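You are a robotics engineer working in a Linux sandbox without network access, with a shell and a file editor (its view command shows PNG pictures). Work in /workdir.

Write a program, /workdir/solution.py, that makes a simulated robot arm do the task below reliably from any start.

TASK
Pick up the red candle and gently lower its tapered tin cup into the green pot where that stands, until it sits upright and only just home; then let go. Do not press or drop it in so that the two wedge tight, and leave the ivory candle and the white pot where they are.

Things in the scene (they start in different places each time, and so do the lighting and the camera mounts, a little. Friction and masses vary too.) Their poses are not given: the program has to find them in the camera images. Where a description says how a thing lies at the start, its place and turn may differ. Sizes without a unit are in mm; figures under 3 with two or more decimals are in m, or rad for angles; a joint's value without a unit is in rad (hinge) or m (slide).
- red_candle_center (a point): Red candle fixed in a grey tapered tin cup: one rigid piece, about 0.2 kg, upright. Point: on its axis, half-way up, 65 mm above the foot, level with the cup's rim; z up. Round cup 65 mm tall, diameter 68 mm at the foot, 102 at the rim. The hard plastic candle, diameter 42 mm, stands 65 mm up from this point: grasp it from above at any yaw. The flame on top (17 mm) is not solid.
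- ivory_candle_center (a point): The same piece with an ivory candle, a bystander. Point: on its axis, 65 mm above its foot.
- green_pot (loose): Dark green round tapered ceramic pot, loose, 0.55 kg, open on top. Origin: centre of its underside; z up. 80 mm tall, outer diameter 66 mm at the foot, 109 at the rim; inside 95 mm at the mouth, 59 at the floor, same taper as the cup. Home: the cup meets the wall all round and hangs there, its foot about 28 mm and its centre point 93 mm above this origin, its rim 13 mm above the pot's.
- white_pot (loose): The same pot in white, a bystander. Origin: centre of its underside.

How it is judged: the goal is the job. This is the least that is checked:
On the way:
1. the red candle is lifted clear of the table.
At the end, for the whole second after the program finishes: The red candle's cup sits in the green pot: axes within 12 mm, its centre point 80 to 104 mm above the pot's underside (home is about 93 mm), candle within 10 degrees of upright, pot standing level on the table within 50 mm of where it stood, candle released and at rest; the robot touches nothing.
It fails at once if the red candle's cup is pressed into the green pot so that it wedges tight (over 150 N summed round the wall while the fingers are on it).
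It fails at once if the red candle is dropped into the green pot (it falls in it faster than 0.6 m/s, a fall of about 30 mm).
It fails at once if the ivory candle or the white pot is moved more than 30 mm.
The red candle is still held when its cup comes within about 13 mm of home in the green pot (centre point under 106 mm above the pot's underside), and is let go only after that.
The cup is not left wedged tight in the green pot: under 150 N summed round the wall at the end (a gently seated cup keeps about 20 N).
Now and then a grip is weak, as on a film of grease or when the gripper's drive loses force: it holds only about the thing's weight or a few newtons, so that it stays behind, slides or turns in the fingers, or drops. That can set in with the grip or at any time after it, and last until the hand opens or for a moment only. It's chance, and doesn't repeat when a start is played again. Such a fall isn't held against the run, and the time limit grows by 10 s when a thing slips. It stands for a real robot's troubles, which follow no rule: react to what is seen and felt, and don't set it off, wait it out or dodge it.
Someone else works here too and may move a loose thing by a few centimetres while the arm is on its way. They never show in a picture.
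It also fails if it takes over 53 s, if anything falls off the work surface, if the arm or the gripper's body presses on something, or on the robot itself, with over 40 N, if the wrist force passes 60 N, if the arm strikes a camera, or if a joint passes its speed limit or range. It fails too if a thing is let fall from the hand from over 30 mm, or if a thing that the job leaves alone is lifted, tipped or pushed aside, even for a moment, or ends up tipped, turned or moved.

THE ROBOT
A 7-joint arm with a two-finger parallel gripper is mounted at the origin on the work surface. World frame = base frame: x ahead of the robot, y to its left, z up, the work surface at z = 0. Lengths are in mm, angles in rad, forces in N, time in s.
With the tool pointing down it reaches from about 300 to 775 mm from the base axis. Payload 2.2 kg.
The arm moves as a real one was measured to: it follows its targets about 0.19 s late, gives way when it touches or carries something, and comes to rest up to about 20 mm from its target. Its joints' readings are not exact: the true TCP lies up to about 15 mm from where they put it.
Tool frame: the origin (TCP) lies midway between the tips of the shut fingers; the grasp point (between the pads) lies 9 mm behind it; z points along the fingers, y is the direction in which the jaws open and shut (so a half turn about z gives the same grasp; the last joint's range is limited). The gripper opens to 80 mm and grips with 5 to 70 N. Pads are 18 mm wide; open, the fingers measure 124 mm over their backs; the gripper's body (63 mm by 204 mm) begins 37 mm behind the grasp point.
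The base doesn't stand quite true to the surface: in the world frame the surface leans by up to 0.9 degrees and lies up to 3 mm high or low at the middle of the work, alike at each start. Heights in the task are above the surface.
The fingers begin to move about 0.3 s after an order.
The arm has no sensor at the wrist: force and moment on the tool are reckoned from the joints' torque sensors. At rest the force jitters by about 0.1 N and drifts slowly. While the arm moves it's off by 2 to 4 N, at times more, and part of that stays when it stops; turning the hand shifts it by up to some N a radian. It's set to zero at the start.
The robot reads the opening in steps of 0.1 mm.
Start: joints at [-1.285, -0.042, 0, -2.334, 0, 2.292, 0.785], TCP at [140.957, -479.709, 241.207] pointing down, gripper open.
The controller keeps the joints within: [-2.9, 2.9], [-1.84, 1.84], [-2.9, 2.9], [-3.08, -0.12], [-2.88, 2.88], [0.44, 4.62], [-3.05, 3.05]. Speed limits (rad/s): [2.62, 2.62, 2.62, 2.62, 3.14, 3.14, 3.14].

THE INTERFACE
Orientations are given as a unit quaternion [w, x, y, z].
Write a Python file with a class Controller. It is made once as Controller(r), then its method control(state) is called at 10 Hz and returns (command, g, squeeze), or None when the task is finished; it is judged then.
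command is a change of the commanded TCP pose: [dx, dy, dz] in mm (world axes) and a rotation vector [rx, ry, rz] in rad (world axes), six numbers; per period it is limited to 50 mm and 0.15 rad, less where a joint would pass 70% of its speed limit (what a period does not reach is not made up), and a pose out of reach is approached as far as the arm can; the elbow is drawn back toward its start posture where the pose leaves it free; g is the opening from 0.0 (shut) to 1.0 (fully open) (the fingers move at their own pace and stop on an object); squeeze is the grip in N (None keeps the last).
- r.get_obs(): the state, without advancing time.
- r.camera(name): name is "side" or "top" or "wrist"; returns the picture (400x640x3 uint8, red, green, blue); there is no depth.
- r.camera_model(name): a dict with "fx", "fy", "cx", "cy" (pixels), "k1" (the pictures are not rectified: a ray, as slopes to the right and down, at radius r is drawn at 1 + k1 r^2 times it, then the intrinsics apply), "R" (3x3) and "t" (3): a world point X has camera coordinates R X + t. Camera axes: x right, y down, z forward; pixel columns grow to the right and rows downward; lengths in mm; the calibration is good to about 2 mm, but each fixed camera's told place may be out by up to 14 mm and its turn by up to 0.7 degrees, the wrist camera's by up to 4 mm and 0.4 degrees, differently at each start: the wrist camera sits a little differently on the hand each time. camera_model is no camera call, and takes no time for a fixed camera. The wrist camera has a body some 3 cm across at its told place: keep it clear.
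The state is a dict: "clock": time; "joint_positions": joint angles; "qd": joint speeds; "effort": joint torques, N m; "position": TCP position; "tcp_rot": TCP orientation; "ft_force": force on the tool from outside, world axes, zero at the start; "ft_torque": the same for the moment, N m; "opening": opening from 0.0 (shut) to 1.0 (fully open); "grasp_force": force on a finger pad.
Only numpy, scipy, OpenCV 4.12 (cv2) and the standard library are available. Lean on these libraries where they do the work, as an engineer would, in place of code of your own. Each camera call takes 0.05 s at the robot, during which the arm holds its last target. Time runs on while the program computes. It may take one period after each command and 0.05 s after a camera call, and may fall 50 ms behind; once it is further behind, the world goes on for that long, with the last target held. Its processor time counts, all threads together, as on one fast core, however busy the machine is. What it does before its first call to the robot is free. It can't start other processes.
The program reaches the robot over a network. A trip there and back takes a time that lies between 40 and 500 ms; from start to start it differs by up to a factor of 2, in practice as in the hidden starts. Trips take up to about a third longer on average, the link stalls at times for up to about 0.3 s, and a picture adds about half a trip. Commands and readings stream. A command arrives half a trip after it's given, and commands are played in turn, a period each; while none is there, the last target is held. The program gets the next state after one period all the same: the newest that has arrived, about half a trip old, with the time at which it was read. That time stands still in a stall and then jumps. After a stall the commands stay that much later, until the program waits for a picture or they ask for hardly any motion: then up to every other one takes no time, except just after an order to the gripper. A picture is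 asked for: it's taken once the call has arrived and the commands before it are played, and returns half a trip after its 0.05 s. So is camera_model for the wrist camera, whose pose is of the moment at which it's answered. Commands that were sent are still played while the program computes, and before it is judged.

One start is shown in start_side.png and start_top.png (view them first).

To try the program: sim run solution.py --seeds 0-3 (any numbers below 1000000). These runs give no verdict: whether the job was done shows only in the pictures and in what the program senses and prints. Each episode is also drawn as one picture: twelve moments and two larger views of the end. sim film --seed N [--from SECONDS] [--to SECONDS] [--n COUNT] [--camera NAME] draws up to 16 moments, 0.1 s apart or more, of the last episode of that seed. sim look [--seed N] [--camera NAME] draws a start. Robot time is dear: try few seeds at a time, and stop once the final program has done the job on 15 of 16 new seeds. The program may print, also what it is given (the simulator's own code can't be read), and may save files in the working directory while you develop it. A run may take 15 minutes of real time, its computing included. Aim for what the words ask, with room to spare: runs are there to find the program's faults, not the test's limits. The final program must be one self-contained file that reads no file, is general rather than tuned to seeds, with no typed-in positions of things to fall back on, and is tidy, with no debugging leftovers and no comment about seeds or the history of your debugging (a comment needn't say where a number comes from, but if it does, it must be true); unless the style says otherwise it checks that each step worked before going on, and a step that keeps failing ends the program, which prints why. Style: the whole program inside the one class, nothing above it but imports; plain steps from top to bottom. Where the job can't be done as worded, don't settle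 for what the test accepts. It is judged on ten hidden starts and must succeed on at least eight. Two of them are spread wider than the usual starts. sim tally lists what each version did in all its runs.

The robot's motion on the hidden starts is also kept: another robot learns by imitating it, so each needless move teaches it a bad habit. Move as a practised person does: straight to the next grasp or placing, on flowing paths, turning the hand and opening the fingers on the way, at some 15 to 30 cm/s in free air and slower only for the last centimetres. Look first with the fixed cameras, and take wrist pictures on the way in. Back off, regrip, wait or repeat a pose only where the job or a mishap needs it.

View /workdir/start_side.png

View /workdir/start_top.png

```bash
cd /workdir; ls -la; sim --help; sim run --help; sim look --help; nproc; python3 -c "import cv2,scipy;print(cv2.__version__,scipy.__version__)"
```

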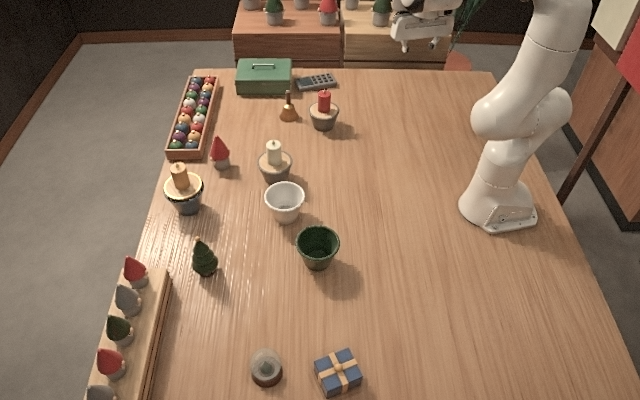

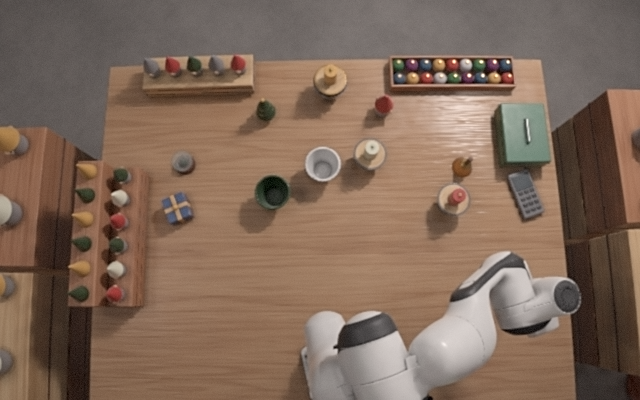

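```text
total 708
drwxr-xr-x  3 agent agent   4096 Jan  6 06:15 .
drwxr-xr-x 23 root  root    4096 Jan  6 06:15 ..
drwxr-xr-x  2 agent agent   4096 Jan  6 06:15 pics
-rw-r--r--  1 agent agent 363509 Jan  1  1970 start_side.png
-rw-r--r--  1 agent agent 347371 Jan  1  1970 start_top.png
usage: sim [-h] {run,look,film,tally} ...

positional arguments:
  {run,look,film,tally}

options:
  -h, --help            show this help message and exit
usage: sim run [-h] [--seeds SEEDS] [--film] program

positional arguments:
  program

options:
  -h, --help     show this help message and exit
  --seeds SEEDS
  --film
usage: sim look [-h] [--seed SEED] [--camera CAMERA]

options:
  -h, --help       show this help message and exit
  --seed SEED
  --camera CAMERA
4
4.12.0 1.16.1
```

```bash
cd /workdir; sim film --help; for s in 0 1 2 3 4 5; do sim look --seed $s --camera top; done; sim look --seed 0 --camera wrist; sim look --seed 0; ls -la pics; sim tally
```

```text
usage: sim film [-h] [--seed SEED] [--from START] [--to STOP] [--n N]
                [--camera CAMERA]

options:
  -h, --help       show this help message and exit
  --seed SEED
  --from START
  --to STOP
  --n N
  --camera CAMERA
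picture: /workdir/pics/look_1.png
picture: /workdir/pics/look_2.png
picture: /workdir/pics/look_3.png
picture: /workdir/pics/look_4.png
picture: /workdir/pics/look_5.png
picture: /workdir/pics/look_6.png
picture: /workdir/pics/look_7.png
picture: /workdir/pics/look_8.png
total 2656
drwxr-xr-x 2 agent agent   4096 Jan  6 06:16 .
drwxr-xr-x 3 agent agent   4096 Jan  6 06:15 ..
-rw-r--r-- 1 agent agent 340496 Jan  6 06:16 look_1.png
-rw-r--r-- 1 agent agent 341862 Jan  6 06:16 look_2.png
-rw-r--r-- 1 agent agent 347128 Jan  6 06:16 look_3.png
-rw-r--r-- 1 agent agent 345184 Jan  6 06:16 look_4.png
-rw-r--r-- 1 agent agent 333516 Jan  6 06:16 look_5.png
-rw-r--r-- 1 agent agent 346048 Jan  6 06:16 look_6.png
-rw-r--r-- 1 agent agent 289438 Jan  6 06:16 look_7.png
-rw-r--r-- 1 agent agent 351014 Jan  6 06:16 look_8.png
no runs yet
```

```bash
cd /workdir; python3 -c "
import cv2,numpy as np
I=[cv2.imread(f'pics/look_{i}.png') for i in range(1,9)]
cv2.imwrite('m.png',np.vstack([np.hstack(I[i:i+2]) for i in (0,2,4,6)]))"
```

View /workdir/m.png

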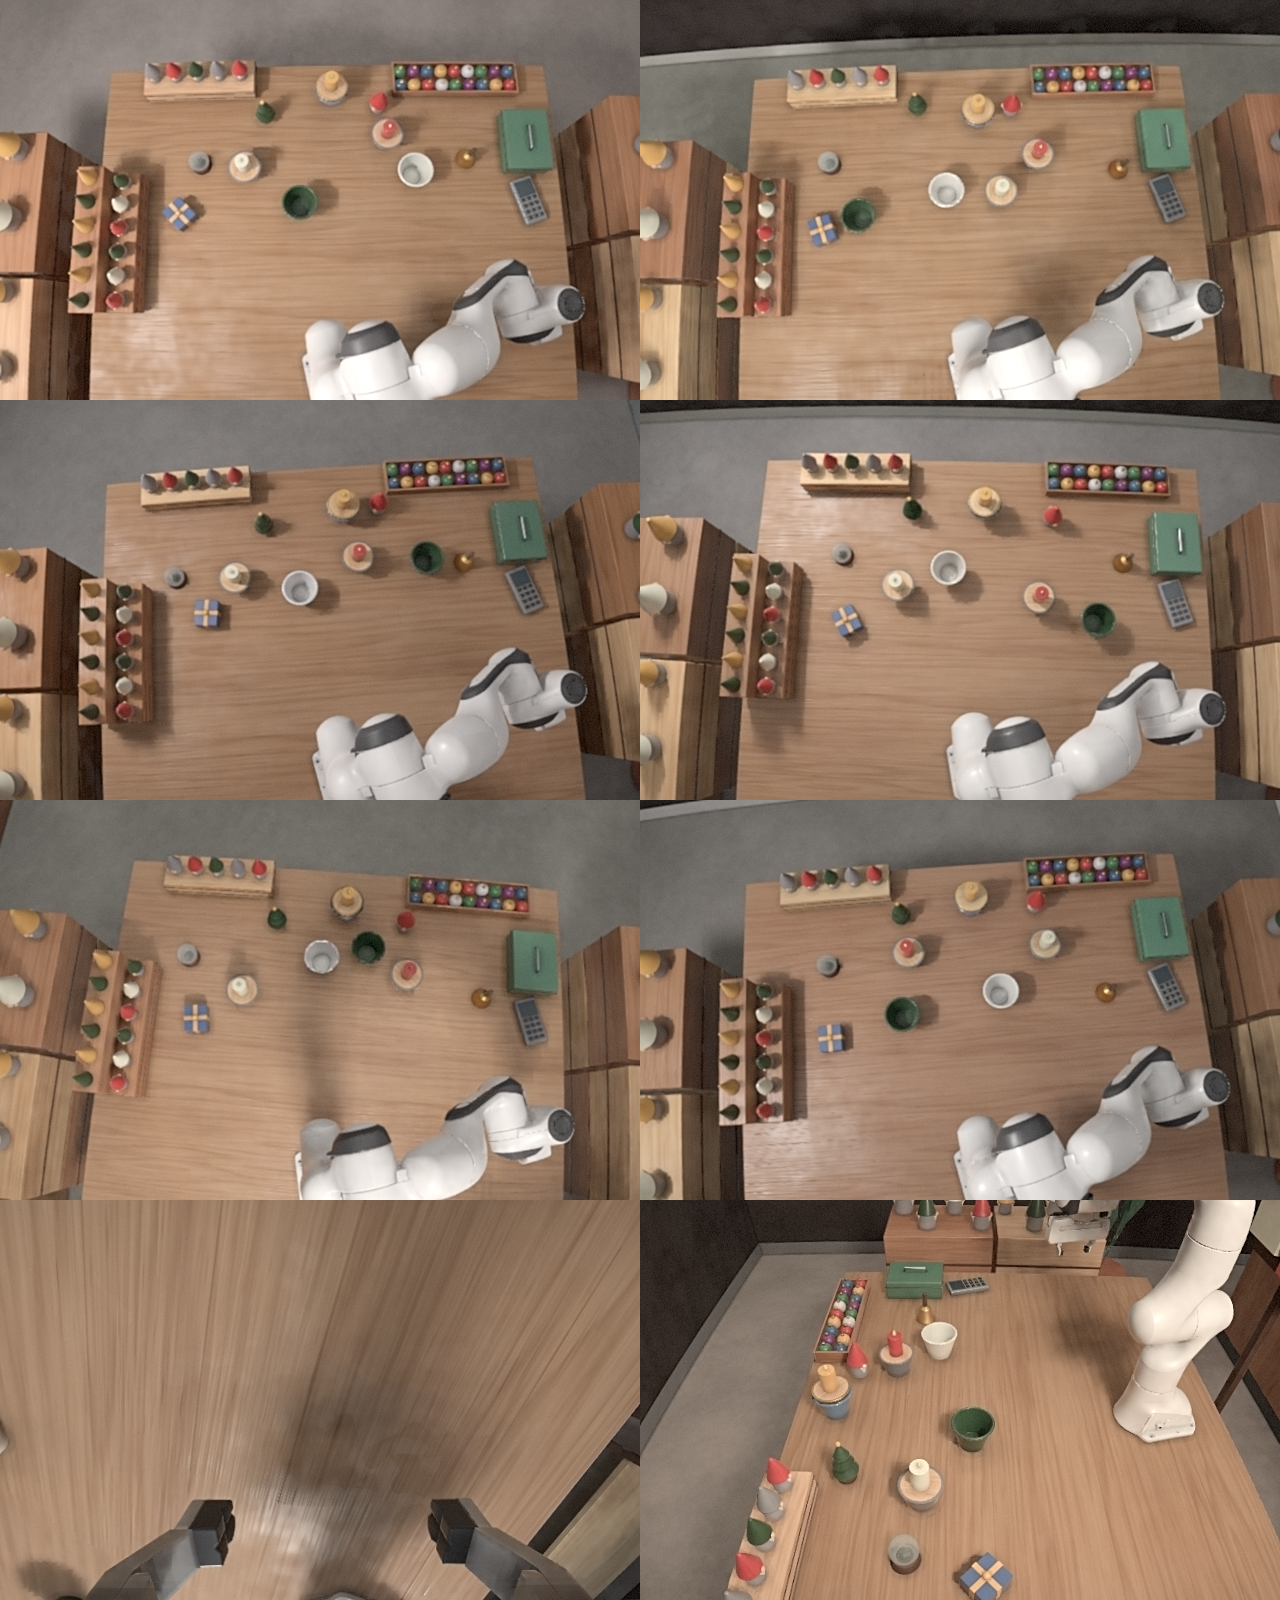

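```bash
cd /workdir; mkdir -p data; cat > probe0.py <<'E'
import numpy as np, pickle, time, os
class Controller:
    def __init__(s,r): s.r=r; s.n=0
    def control(s,st):
        r=s.r; d={'st':st}
        for c in ('top','side','wrist'):
            d[c]=r.camera(c); d[c+'_m']=r.camera_model(c); print(c, r.get_obs()['clock'])
        k=len([f for f in os.listdir('/workdir/data') if f.startswith('s')])
        pickle.dump(d,open('/workdir/data/s%d_%d.pkl'%(k,int(d['top'].sum())%10000),'wb'))
        print(st); print({k:v for k,v in d.items() if k.endswith('_m')})
        return None
E
sim run probe0.py --seeds 0-1; ls data; sim tally
```

```text
seed 0: ran (1.72 s)
  peaks (forces smoothed over 0.04 s; joint_speed as a share of its limit): {'wrist_N': 0.05, 'joint_speed': 0.0}
  printed:
    top 0.1
    side 0.2
    wrist 0.4
    {'clock': 0.0, 'joint_positions': array([-1.28511498e+00, -3.39924208e-02,  1.29056737e-04, -2.33357695e+00,
           -4.06727873e-05,  2.29235480e+00,  7.85428600e-01]), 'qd': array([-2.64821037e-03, -5.18308921e-04, -2.24086622e-03,  2.37628690e-04,
            1.34081213e-03,  4.00192198e-03, -7.66508634e-06]), 'effort': array([-8.93132612e-02, -2.80699592e+01, -9.96154172e-02,  2.12198110e+01,
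            4.63820404e-01,  2.45881691e+00,  2.14296329e-02]), 'position': array([ 140.82904014, -479.26240082,  237.60331432]), 'tcp_rot': array([-0.00215201,  0.80059784, -0.59919114, -0.00290454]), 'ft_force': array([0., 0., 0.]), 'ft_torque': array([-0.00263777, -0.00170621, -0.00396763]), 'grasp_force': 0.0, 'opening': 0.9998012422360248}
    {'top_m': {'fx': 505.7117232801417, 'fy': 505.7117232801417, 'cx': 321.778036150742, 'cy': 193.45274240683045, 'k1': -0.1309081385851412, 'R': array([[-2.61456188e-02, -9.99657998e-01,  5.41854357e-04],
           [-9.75846048e-01,  2.54052174e-02, -2.16977110e-01],
           [ 2.16889137e-01, -6.20176724e-03, -9.76176541e-01]]), 't': array([  41.23867921,  499.14914136, 1487.80091572])}, 'side_m': {'fx': 446.1408694050969, 'fy': 446.1408694050969, 'cx': 318.5703015671057, 'cy': 204.70341265666275, 'k1': -0.10967634555632638, 'R': array([[-0.99983655, -0.00743828,  0.01647886],
           [-0.01669315,  0.72986169, -0.68339099],
           [-0.00694403, -0.68355437, -0.72986656]]), 't': array([ 492.62726547,   23.69160743, 1208.08208468])}, 'wrist_m': {'fx': 280.0533180944302, 'fy': 280.0533180944302, 'cx': 321.8173853280617, 'cy': 205.202030207941, 'k1': -0.00540123248684969, 'R': array([[-9.59169015e-01, -2.82833304e-01, -3.51841317e-04],
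           [-2.62049637e-01,  8.88216193e-01,  3.77361872e-01],
           [-1.06417994e-01,  3.62046015e-01, -9.26065815e-01]]), 't': array([  1.53798241, 414.33288818, 524.31284305])}}
seed 1: ran (1.81 s)
  peaks (forces smoothed over 0.04 s; joint_speed as a share of its limit): {'wrist_N': 0.05, 'joint_speed': 0.0}
  printed:
    top 0.1083
    side 0.2583
    wrist 0.475
    {'clock': 0.0, 'joint_positions': array([-1.28509665e+00, -3.39756276e-02,  1.03502176e-04, -2.33359519e+00,
           -3.54964593e-05,  2.29240327e+00,  7.85392381e-01]), 'qd': array([-0.00226503,  0.00045482,  0.0027584 ,  0.00250448,  0.00166973,
            0.00201294,  0.00074305]), 'effort': array([-8.69082907e-02, -2.80520640e+01, -9.10125109e-02,  2.12411133e+01,
            4.79761279e-01,  2.46568995e+00,  2.11494412e-02]), 'position': array([ 140.8266137 , -479.26467827,  237.591311  ]), 'tcp_rot': array([-0.00214995,  0.80060552, -0.59918092, -0.00289769]), 'ft_force': array([0., 0., 0.]), 'ft_torque': array([ 0.00391529, -0.00895801,  0.00265032]), 'grasp_force': 0.0, 'opening': 0.9998012422360248}
    {'top_m': {'fx': 505.7117232801417, 'fy': 505.7117232801417, 'cx': 321.778036150742, 'cy': 193.45274240683045, 'k1': -0.1309081385851412, 'R': array([[-0.03429973, -0.99934493, -0.01154321],
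           [-0.97418745,  0.03601035, -0.22284989],
           [ 0.22311958,  0.00360156, -0.97478443]]), 't': array([  74.29773314,  483.64023789, 1504.48703549])}, 'side_m': {'fx': 446.1408694050969, 'fy': 446.1408694050969, 'cx': 318.5703015671057, 'cy': 204.70341265666275, 'k1': -0.10967634555632638, 'R': array([[-0.99937581,  0.03151944, -0.01595334],
           [ 0.0339316 ,  0.73079016, -0.68175831],
           [-0.0098301 , -0.68187409, -0.73140351]]), 't': array([ 489.16069759,   -3.33683927, 1229.98281299])}, 'wrist_m': {'fx': 280.0533180944302, 'fy': 280.0533180944302, 'cx': 321.8173853280617, 'cy': 205.202030207941, 'k1': -0.00540123248684969, 'R': array([[-9.59168983e-01, -2.82833412e-01, -3.51733058e-04],
           [-2.62049694e-01,  8.88216164e-01,  3.77361902e-01],
           [-1.06418139e-01,  3.62046003e-01, -9.26065803e-01]]), 't': array([  1.53776863, 414.33299434, 524.31232842])}}
2 run
s0_9388.pkl
s1_5426.pkl
version 1, probe0.py: 2 runs, on seeds 0-1; peak wrist force 0 N, highest fall 0 mm, largest shift of a thing to be left alone 0 mm
The program as it stands hasn't run.
```

```bash
cd /workdir; cat > t.py <<'E'
import pickle,numpy as np,cv2,glob
from scipy.spatial.transform import Rotation as Rot
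np.set_printoptions(precision=3,suppress=True)
for f in sorted(glob.glob('data/s*.pkl')):
    d=pickle.load(open(f,'rb'));st=d['st']
    Rt=Rot.from_quat(st['tcp_rot'],scalar_first=True).as_matrix()
    print(Rt)
    for c in('top','side','wrist'):
        m=d[c+'_m'];C=-m['R'].T@m['t'];print(c,C)
    print(Rt.T@(C-st['position']));print(Rt.T@m['R'].T)
a=cv2.resize(d['top'][70:260,170:500],None,fx=4,fy=4,interpolation=cv2.INTER_CUBIC)
b=cv2.resize(d['side'][90:380,130:460],None,fx=4,fy=4,interpolation=cv2.INTER_CUBIC)
cv2.imwrite('m.png',np.vstack([a,b])[:,:,::-1])
E
python3 t.py
```

View /workdir/m.png

```text
[[ 0.282 -0.959 -0.002]
 [-0.959 -0.282  0.007]
 [-0.007  0.    -1.   ]]
top [ 165.483   37.771 1560.638]
side [501.331 812.162 889.811]
wrist [ 165.847 -557.408  329.195]
[ 81.364  -1.969 -92.183]
[[ 0.001 -0.929 -0.371]
 [ 1.     0.001 -0.   ]
 [ 0.    -0.371  0.929]]
[[ 0.282 -0.959 -0.002]
 [-0.959 -0.282  0.007]
 [-0.007  0.    -1.   ]]
top [ 138.024   51.415 1575.187]
side [501.059 825.714 905.143]
wrist [ 165.847 -557.408  329.195]
[ 81.364  -1.97  -92.193]
[[ 0.001 -0.929 -0.371]
 [ 1.     0.001 -0.   ]
 [ 0.    -0.371  0.929]]
```

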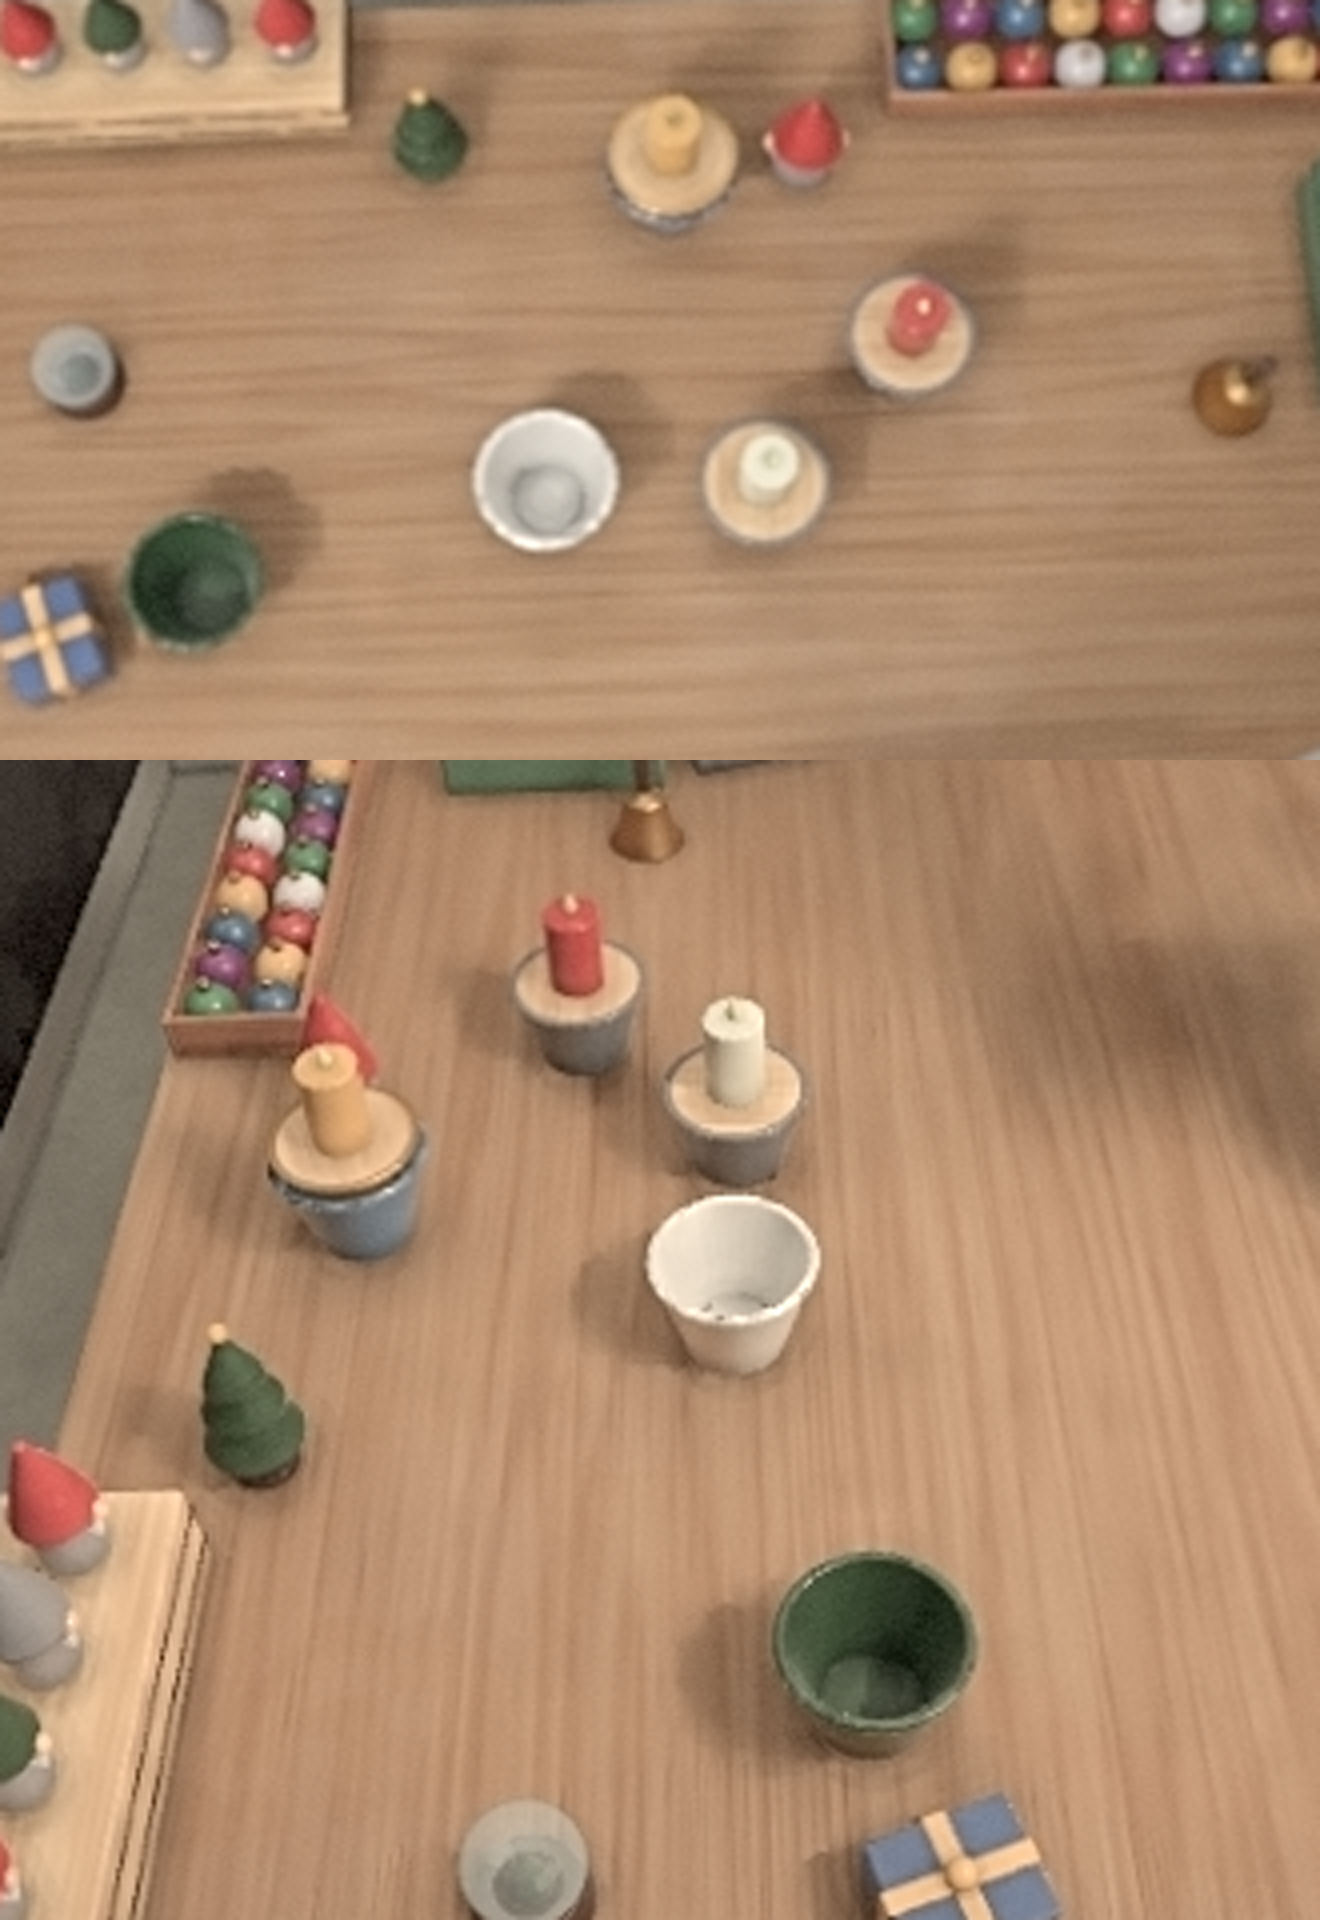

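```bash
cd /workdir; cat > t.py <<'E'
import cv2,numpy as np
out=[]
for f in ['pics/look_1.png','pics/look_3.png','pics/look_6.png','pics/look_8.png','start_side.png']:
    I=cv2.imread(f).astype(np.float32)[40:300,100:560];B,G,R=cv2.split(I)
    red=(R-2*G+B)/(R+G+B+30); gr=(G-np.maximum(R,B*0.9))/(G+R+20)
    a=np.clip(red*500,0,255);b=np.clip(gr*500+100,0,255)
    a=cv2.applyColorMap(a.astype(np.uint8),cv2.COLORMAP_TURBO);b=cv2.applyColorMap(b.astype(np.uint8),cv2.COLORMAP_TURBO)
    out.append(np.hstack([I.astype(np.uint8),a,b]))
cv2.imwrite('m.png',np.vstack(out))
E
python3 t.py
```

View /workdir/m.png

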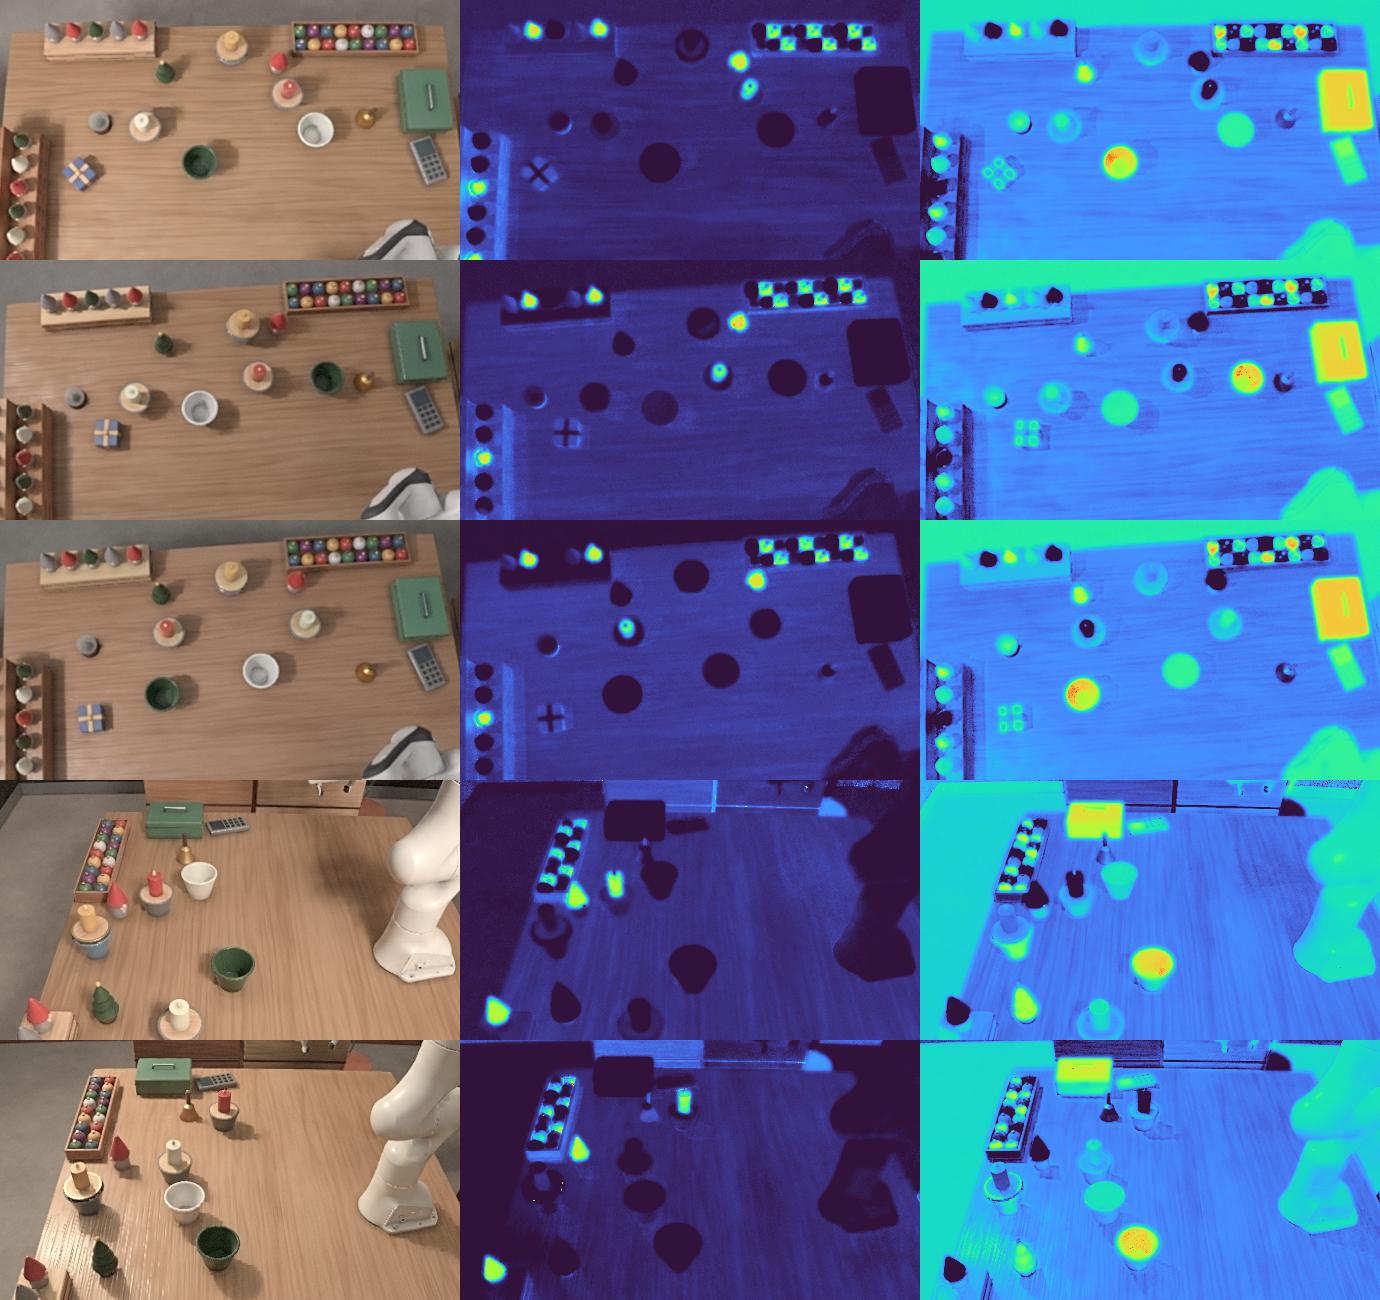

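```bash
cd /workdir; cat > vis0.py <<'E'
import numpy as np, cv2
def project(m,X):
    c=np.asarray(X)@m['R'].T+m['t']; s=c[...,:2]/c[...,2:]
    s=s*(1+m['k1']*(s**2).sum(-1,keepdims=True))
    return s*[m['fx'],m['fy']]+[m['cx'],m['cy']]
def back(m,uv,z):
    d=(np.asarray(uv,float)-[m['cx'],m['cy']])/[m['fx'],m['fy']]; s=d.copy()
    for _ in range(8): s=d/(1+m['k1']*(s@s))
    C=-m['R'].T@m['t']; v=m['R'].T@np.r_[s,1]
    return C+v*(z-C[2])/v[2]
def blobs(mask,a):
    n,l,s,c=cv2.connectedComponentsWithStats(mask.astype(np.uint8))
    return [(c[i],s[i,4]) for i in range(1,n) if s[i,4]>a]
def feats(I):
    R,G,B=cv2.split(cv2.GaussianBlur(I.astype(np.float32),(0,0),.8)); 
    return (R-2*G+B)/(R+G+B+30),(R+G+B)/3
def find(I,m):
    f,L=feats(I); a=np.linspace(0,6.283,24,endpoint=False); u=np.c_[np.cos(a),np.sin(a),0*a]
    def S(P):
        uv=project(m,P).astype(np.float32); return cv2.remap(L,uv[...,0],uv[...,1],cv2.INTER_LINEAR)
    g=np.array([(x,y,0) for x in range(-9,10,3) for y in range(-9,10,3)])
    C=[]
    for c,A in blobs(f>.15,40):
        p=back(m,c,97);p[2]=65
        if not 280<np.hypot(*p[:2])<830: continue
        P=(p+g)[:,None]; s=np.percentile(S(P+42*u)/(S(P+51*u)+1),25,axis=1)
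        C.append((s.max(),p+g[s.argmax()],A))
    C.sort(key=lambda c:-c[0])
    P=[(abs(A-1000),back(m,c,75),A) for c,A in blobs(f<-.1,200)]
    P.sort(key=lambda c:c[0])
    return C,P
E
cat > t.py <<'E'
from vis0 import *
import pickle,glob
np.set_printoptions(precision=2,suppress=True)
for f in sorted(glob.glob('data/s*.pkl')):
    d=pickle.load(open(f,'rb'))
    for c in('top','side'):
        C,P=find(d[c],d[c+'_m']);print(c,C[:3],P[:3],sep='\n ')
E
python3 t.py
(cat vis0.py; cat <<'E'
import pickle,os
from scipy.spatial.transform import Rotation as Rot
class Controller:
    def __init__(s,r): s.r=r; s.log=[]; s.pics=[]; s.gen=s.run(); s.g=1; s.sq=30
    def control(s,st):
        s.st=st
        try: c=next(s.gen)
        except StopIteration:
            pickle.dump((s.log,s.pics),open('/workdir/data/p%d.pkl'%len([f for f in os.listdir('/workdir/data') if f[0]=='p']),'wb')); return None
        s.log.append((st,s.p.copy(),s.R.as_quat(),s.g)); return c,s.g,s.sq
    def pic(s,n):
        I=s.r.camera(n); o=s.r.get_obs(); m=s.r.camera_model(n); s.pics.append((n,I,m,o)); return I,m
    def move(s,p,R,T,lin=False):
        p0,R0=s.p.copy(),s.R; rv=(R*R0.inv()).as_rotvec(); n=int(T*10)
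        for i in range(1,n+1):
            u=i/n; u=u if lin else u*u*(3-2*u); pn=p0+(p-p0)*u; Rn=Rot.from_rotvec(rv*u)*R0
            c=np.r_[pn-s.p,(Rn*s.R.inv()).as_rotvec()]; s.p,s.R=pn,Rn; yield c
    def wait(s,T):
        for i in range(int(T*10)): yield np.zeros(6)
    def down(s,p): return Rot.from_euler('z',np.arctan2(p[1],p[0]))*Rot.from_euler('x',np.pi)
    def fix(s,p,R):
        e=p-s.st['position']; eR=R*Rot.from_quat(s.st['tcp_rot'],scalar_first=True).inv(); print('err',e,eR.as_rotvec())
        yield from s.move(s.p+e,eR*s.R,.3); yield from s.wait(.7)
    def run(s):
        s.p=s.st['position'].copy(); s.R=Rot.from_quat(s.st['tcp_rot'],scalar_first=True)
        C,P=find(*s.pic('top')); s.pic('side'); c=C[0][1]; q=P[0][1]; print(c,q)
        R=s.down(c)
        yield from s.move(np.r_[c[:2],220],R,2.5); yield from s.wait(.8)
        I,m=s.pic('wrist'); f,L=feats(I)
        c=min([back(m,u,100) for u,A in blobs(f>.15,500)],key=lambda p:np.linalg.norm(p-c)); print(c)
        t=np.r_[c[:2],160]
        yield from s.move(t,R,.8); yield from s.wait(.8); yield from s.fix(t,R); s.pic('wrist')
        t[2]=95
        yield from s.move(s.p-[0,0,65],s.R,.8); yield from s.wait(.8); yield from s.fix(t,R); s.pic('wrist')
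        s.g=0; yield from s.wait(1.5); s.pic('wrist')
        yield from s.move(s.p+[0,0,160],s.R,1.2); yield from s.wait(.6); s.pic('wrist')
        R=s.down(q); t=np.r_[q[:2],255]; d=(s.p-t); mid=t+d/np.linalg.norm(d)*90
        yield from s.move(mid,R,2); yield from s.wait(.5); s.pic('wrist')
        yield from s.move(t,R,.8); yield from s.wait(.8); yield from s.fix(t,R); s.pic('wrist')
        yield from s.move(s.p-[0,0,55],s.R,.8); yield from s.wait(.8); s.pic('wrist');s.pic('side');s.pic('top')
E
) > probe1.py; sim run probe1.py --seeds 0-1
```

```text
top
 [(np.float32(1.2992625), array([ 685.4 , -179.21,   65.  ]), np.int32(125)), (np.float32(0.9994032), array([402.71, 637.77,  65.  ]), np.int32(215)), (np.float32(0.98071903), array([185.63, 635.95,  65.  ]), np.int32(173))]
 [(np.int32(435), array([480.2 ,  97.13,  75.  ]), np.int32(565)), (np.int32(1632), array([ 650.53, -615.79,   75.  ]), np.int32(2632))]
side
 [(np.float32(1.2870018), array([ 676.25, -160.33,   65.  ]), np.int32(275)), (np.float32(0.9852371), array([ 766.06, -112.42,   65.  ]), np.int32(344))]
 [(np.int32(103), array([459.4 , 107.23,  75.  ]), np.int32(897)), (np.int32(504), array([748.12, 238.29,  75.  ]), np.int32(496)), (np.int32(597), array([ 649.73, -529.54,   75.  ]), np.int32(1597))]
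top
 [(np.float32(1.2928257), array([ 603.4 , -183.71,   65.  ]), np.int32(101)), (np.float32(1.0472584), array([372.56, 650.1 ,  65.  ]), np.int32(176)), (np.float32(0.9832766), array([155.23, 649.57,  65.  ]), np.int32(144))]
 [(np.int32(389), array([431.99, 380.28,  75.  ]), np.int32(611)), (np.int32(1611), array([ 633.75, -587.74,   75.  ]), np.int32(2611))]
side
 [(np.float32(1.2225053), array([ 613.08, -201.9 ,   65.  ]), np.int32(245)), (np.float32(0.98518896), array([ 770.44, -122.46,   65.  ]), np.int32(126))]
 [(np.int32(260), array([436.39, 350.18,  75.  ]), np.int32(1260)), (np.int32(548), array([792.51, 193.15,  75.  ]), np.int32(452)), (np.int32(607), array([ 653.52, -560.92,   75.  ]), np.int32(1607))]
seed 0: ran (21.72 s)
  peaks (forces smoothed over 0.04 s; joint_speed as a share of its limit): {'wrist_N': 3.19, 'joint_speed': 0.3}
  printed:
    [ 685.39730699 -179.20740296   65.        ] [480.19970031  97.12925537  75.        ]
    [ 667.90406445 -187.83321073  100.        ]
    err [-0.4418417   1.8644051   2.59547582] [ 0.00766956 -0.01304801  0.01120794]
    err [ 2.6614766  -0.76907848  0.11242014] [-1.65584636e-03 -8.84022006e-05 -5.94612519e-04]
    err [-3.39822986  3.53710561  6.0694706 ] [ 0.01298057 -0.02460014 -0.0175045 ]
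seed 1: ran (22.15 s)
  peaks (forces smoothed over 0.04 s; joint_speed as a share of its limit): {'wrist_N': 3.12, 'joint_speed': 0.23}
  printed:
    [ 603.40303411 -183.70645442   65.        ] [431.98624769 380.27956151  75.        ]
    [ 612.11865501 -215.73492941  100.        ]
    err [4.64008716 0.12736615 1.82811214] [ 0.00863086 -0.0121505   0.01052673]
    err [-0.51389923  0.03207145  0.85450618] [-0.0038922  -0.00216284 -0.00048966]
    err [1.38739807 3.98324711 6.58939004] [-0.00737035 -0.0005318  -0.00832247]
seed 0 drawn, picture: /workdir/pics/film_4_0.png
seed 1 drawn, picture: /workdir/pics/film_4_1.png
2 run
```

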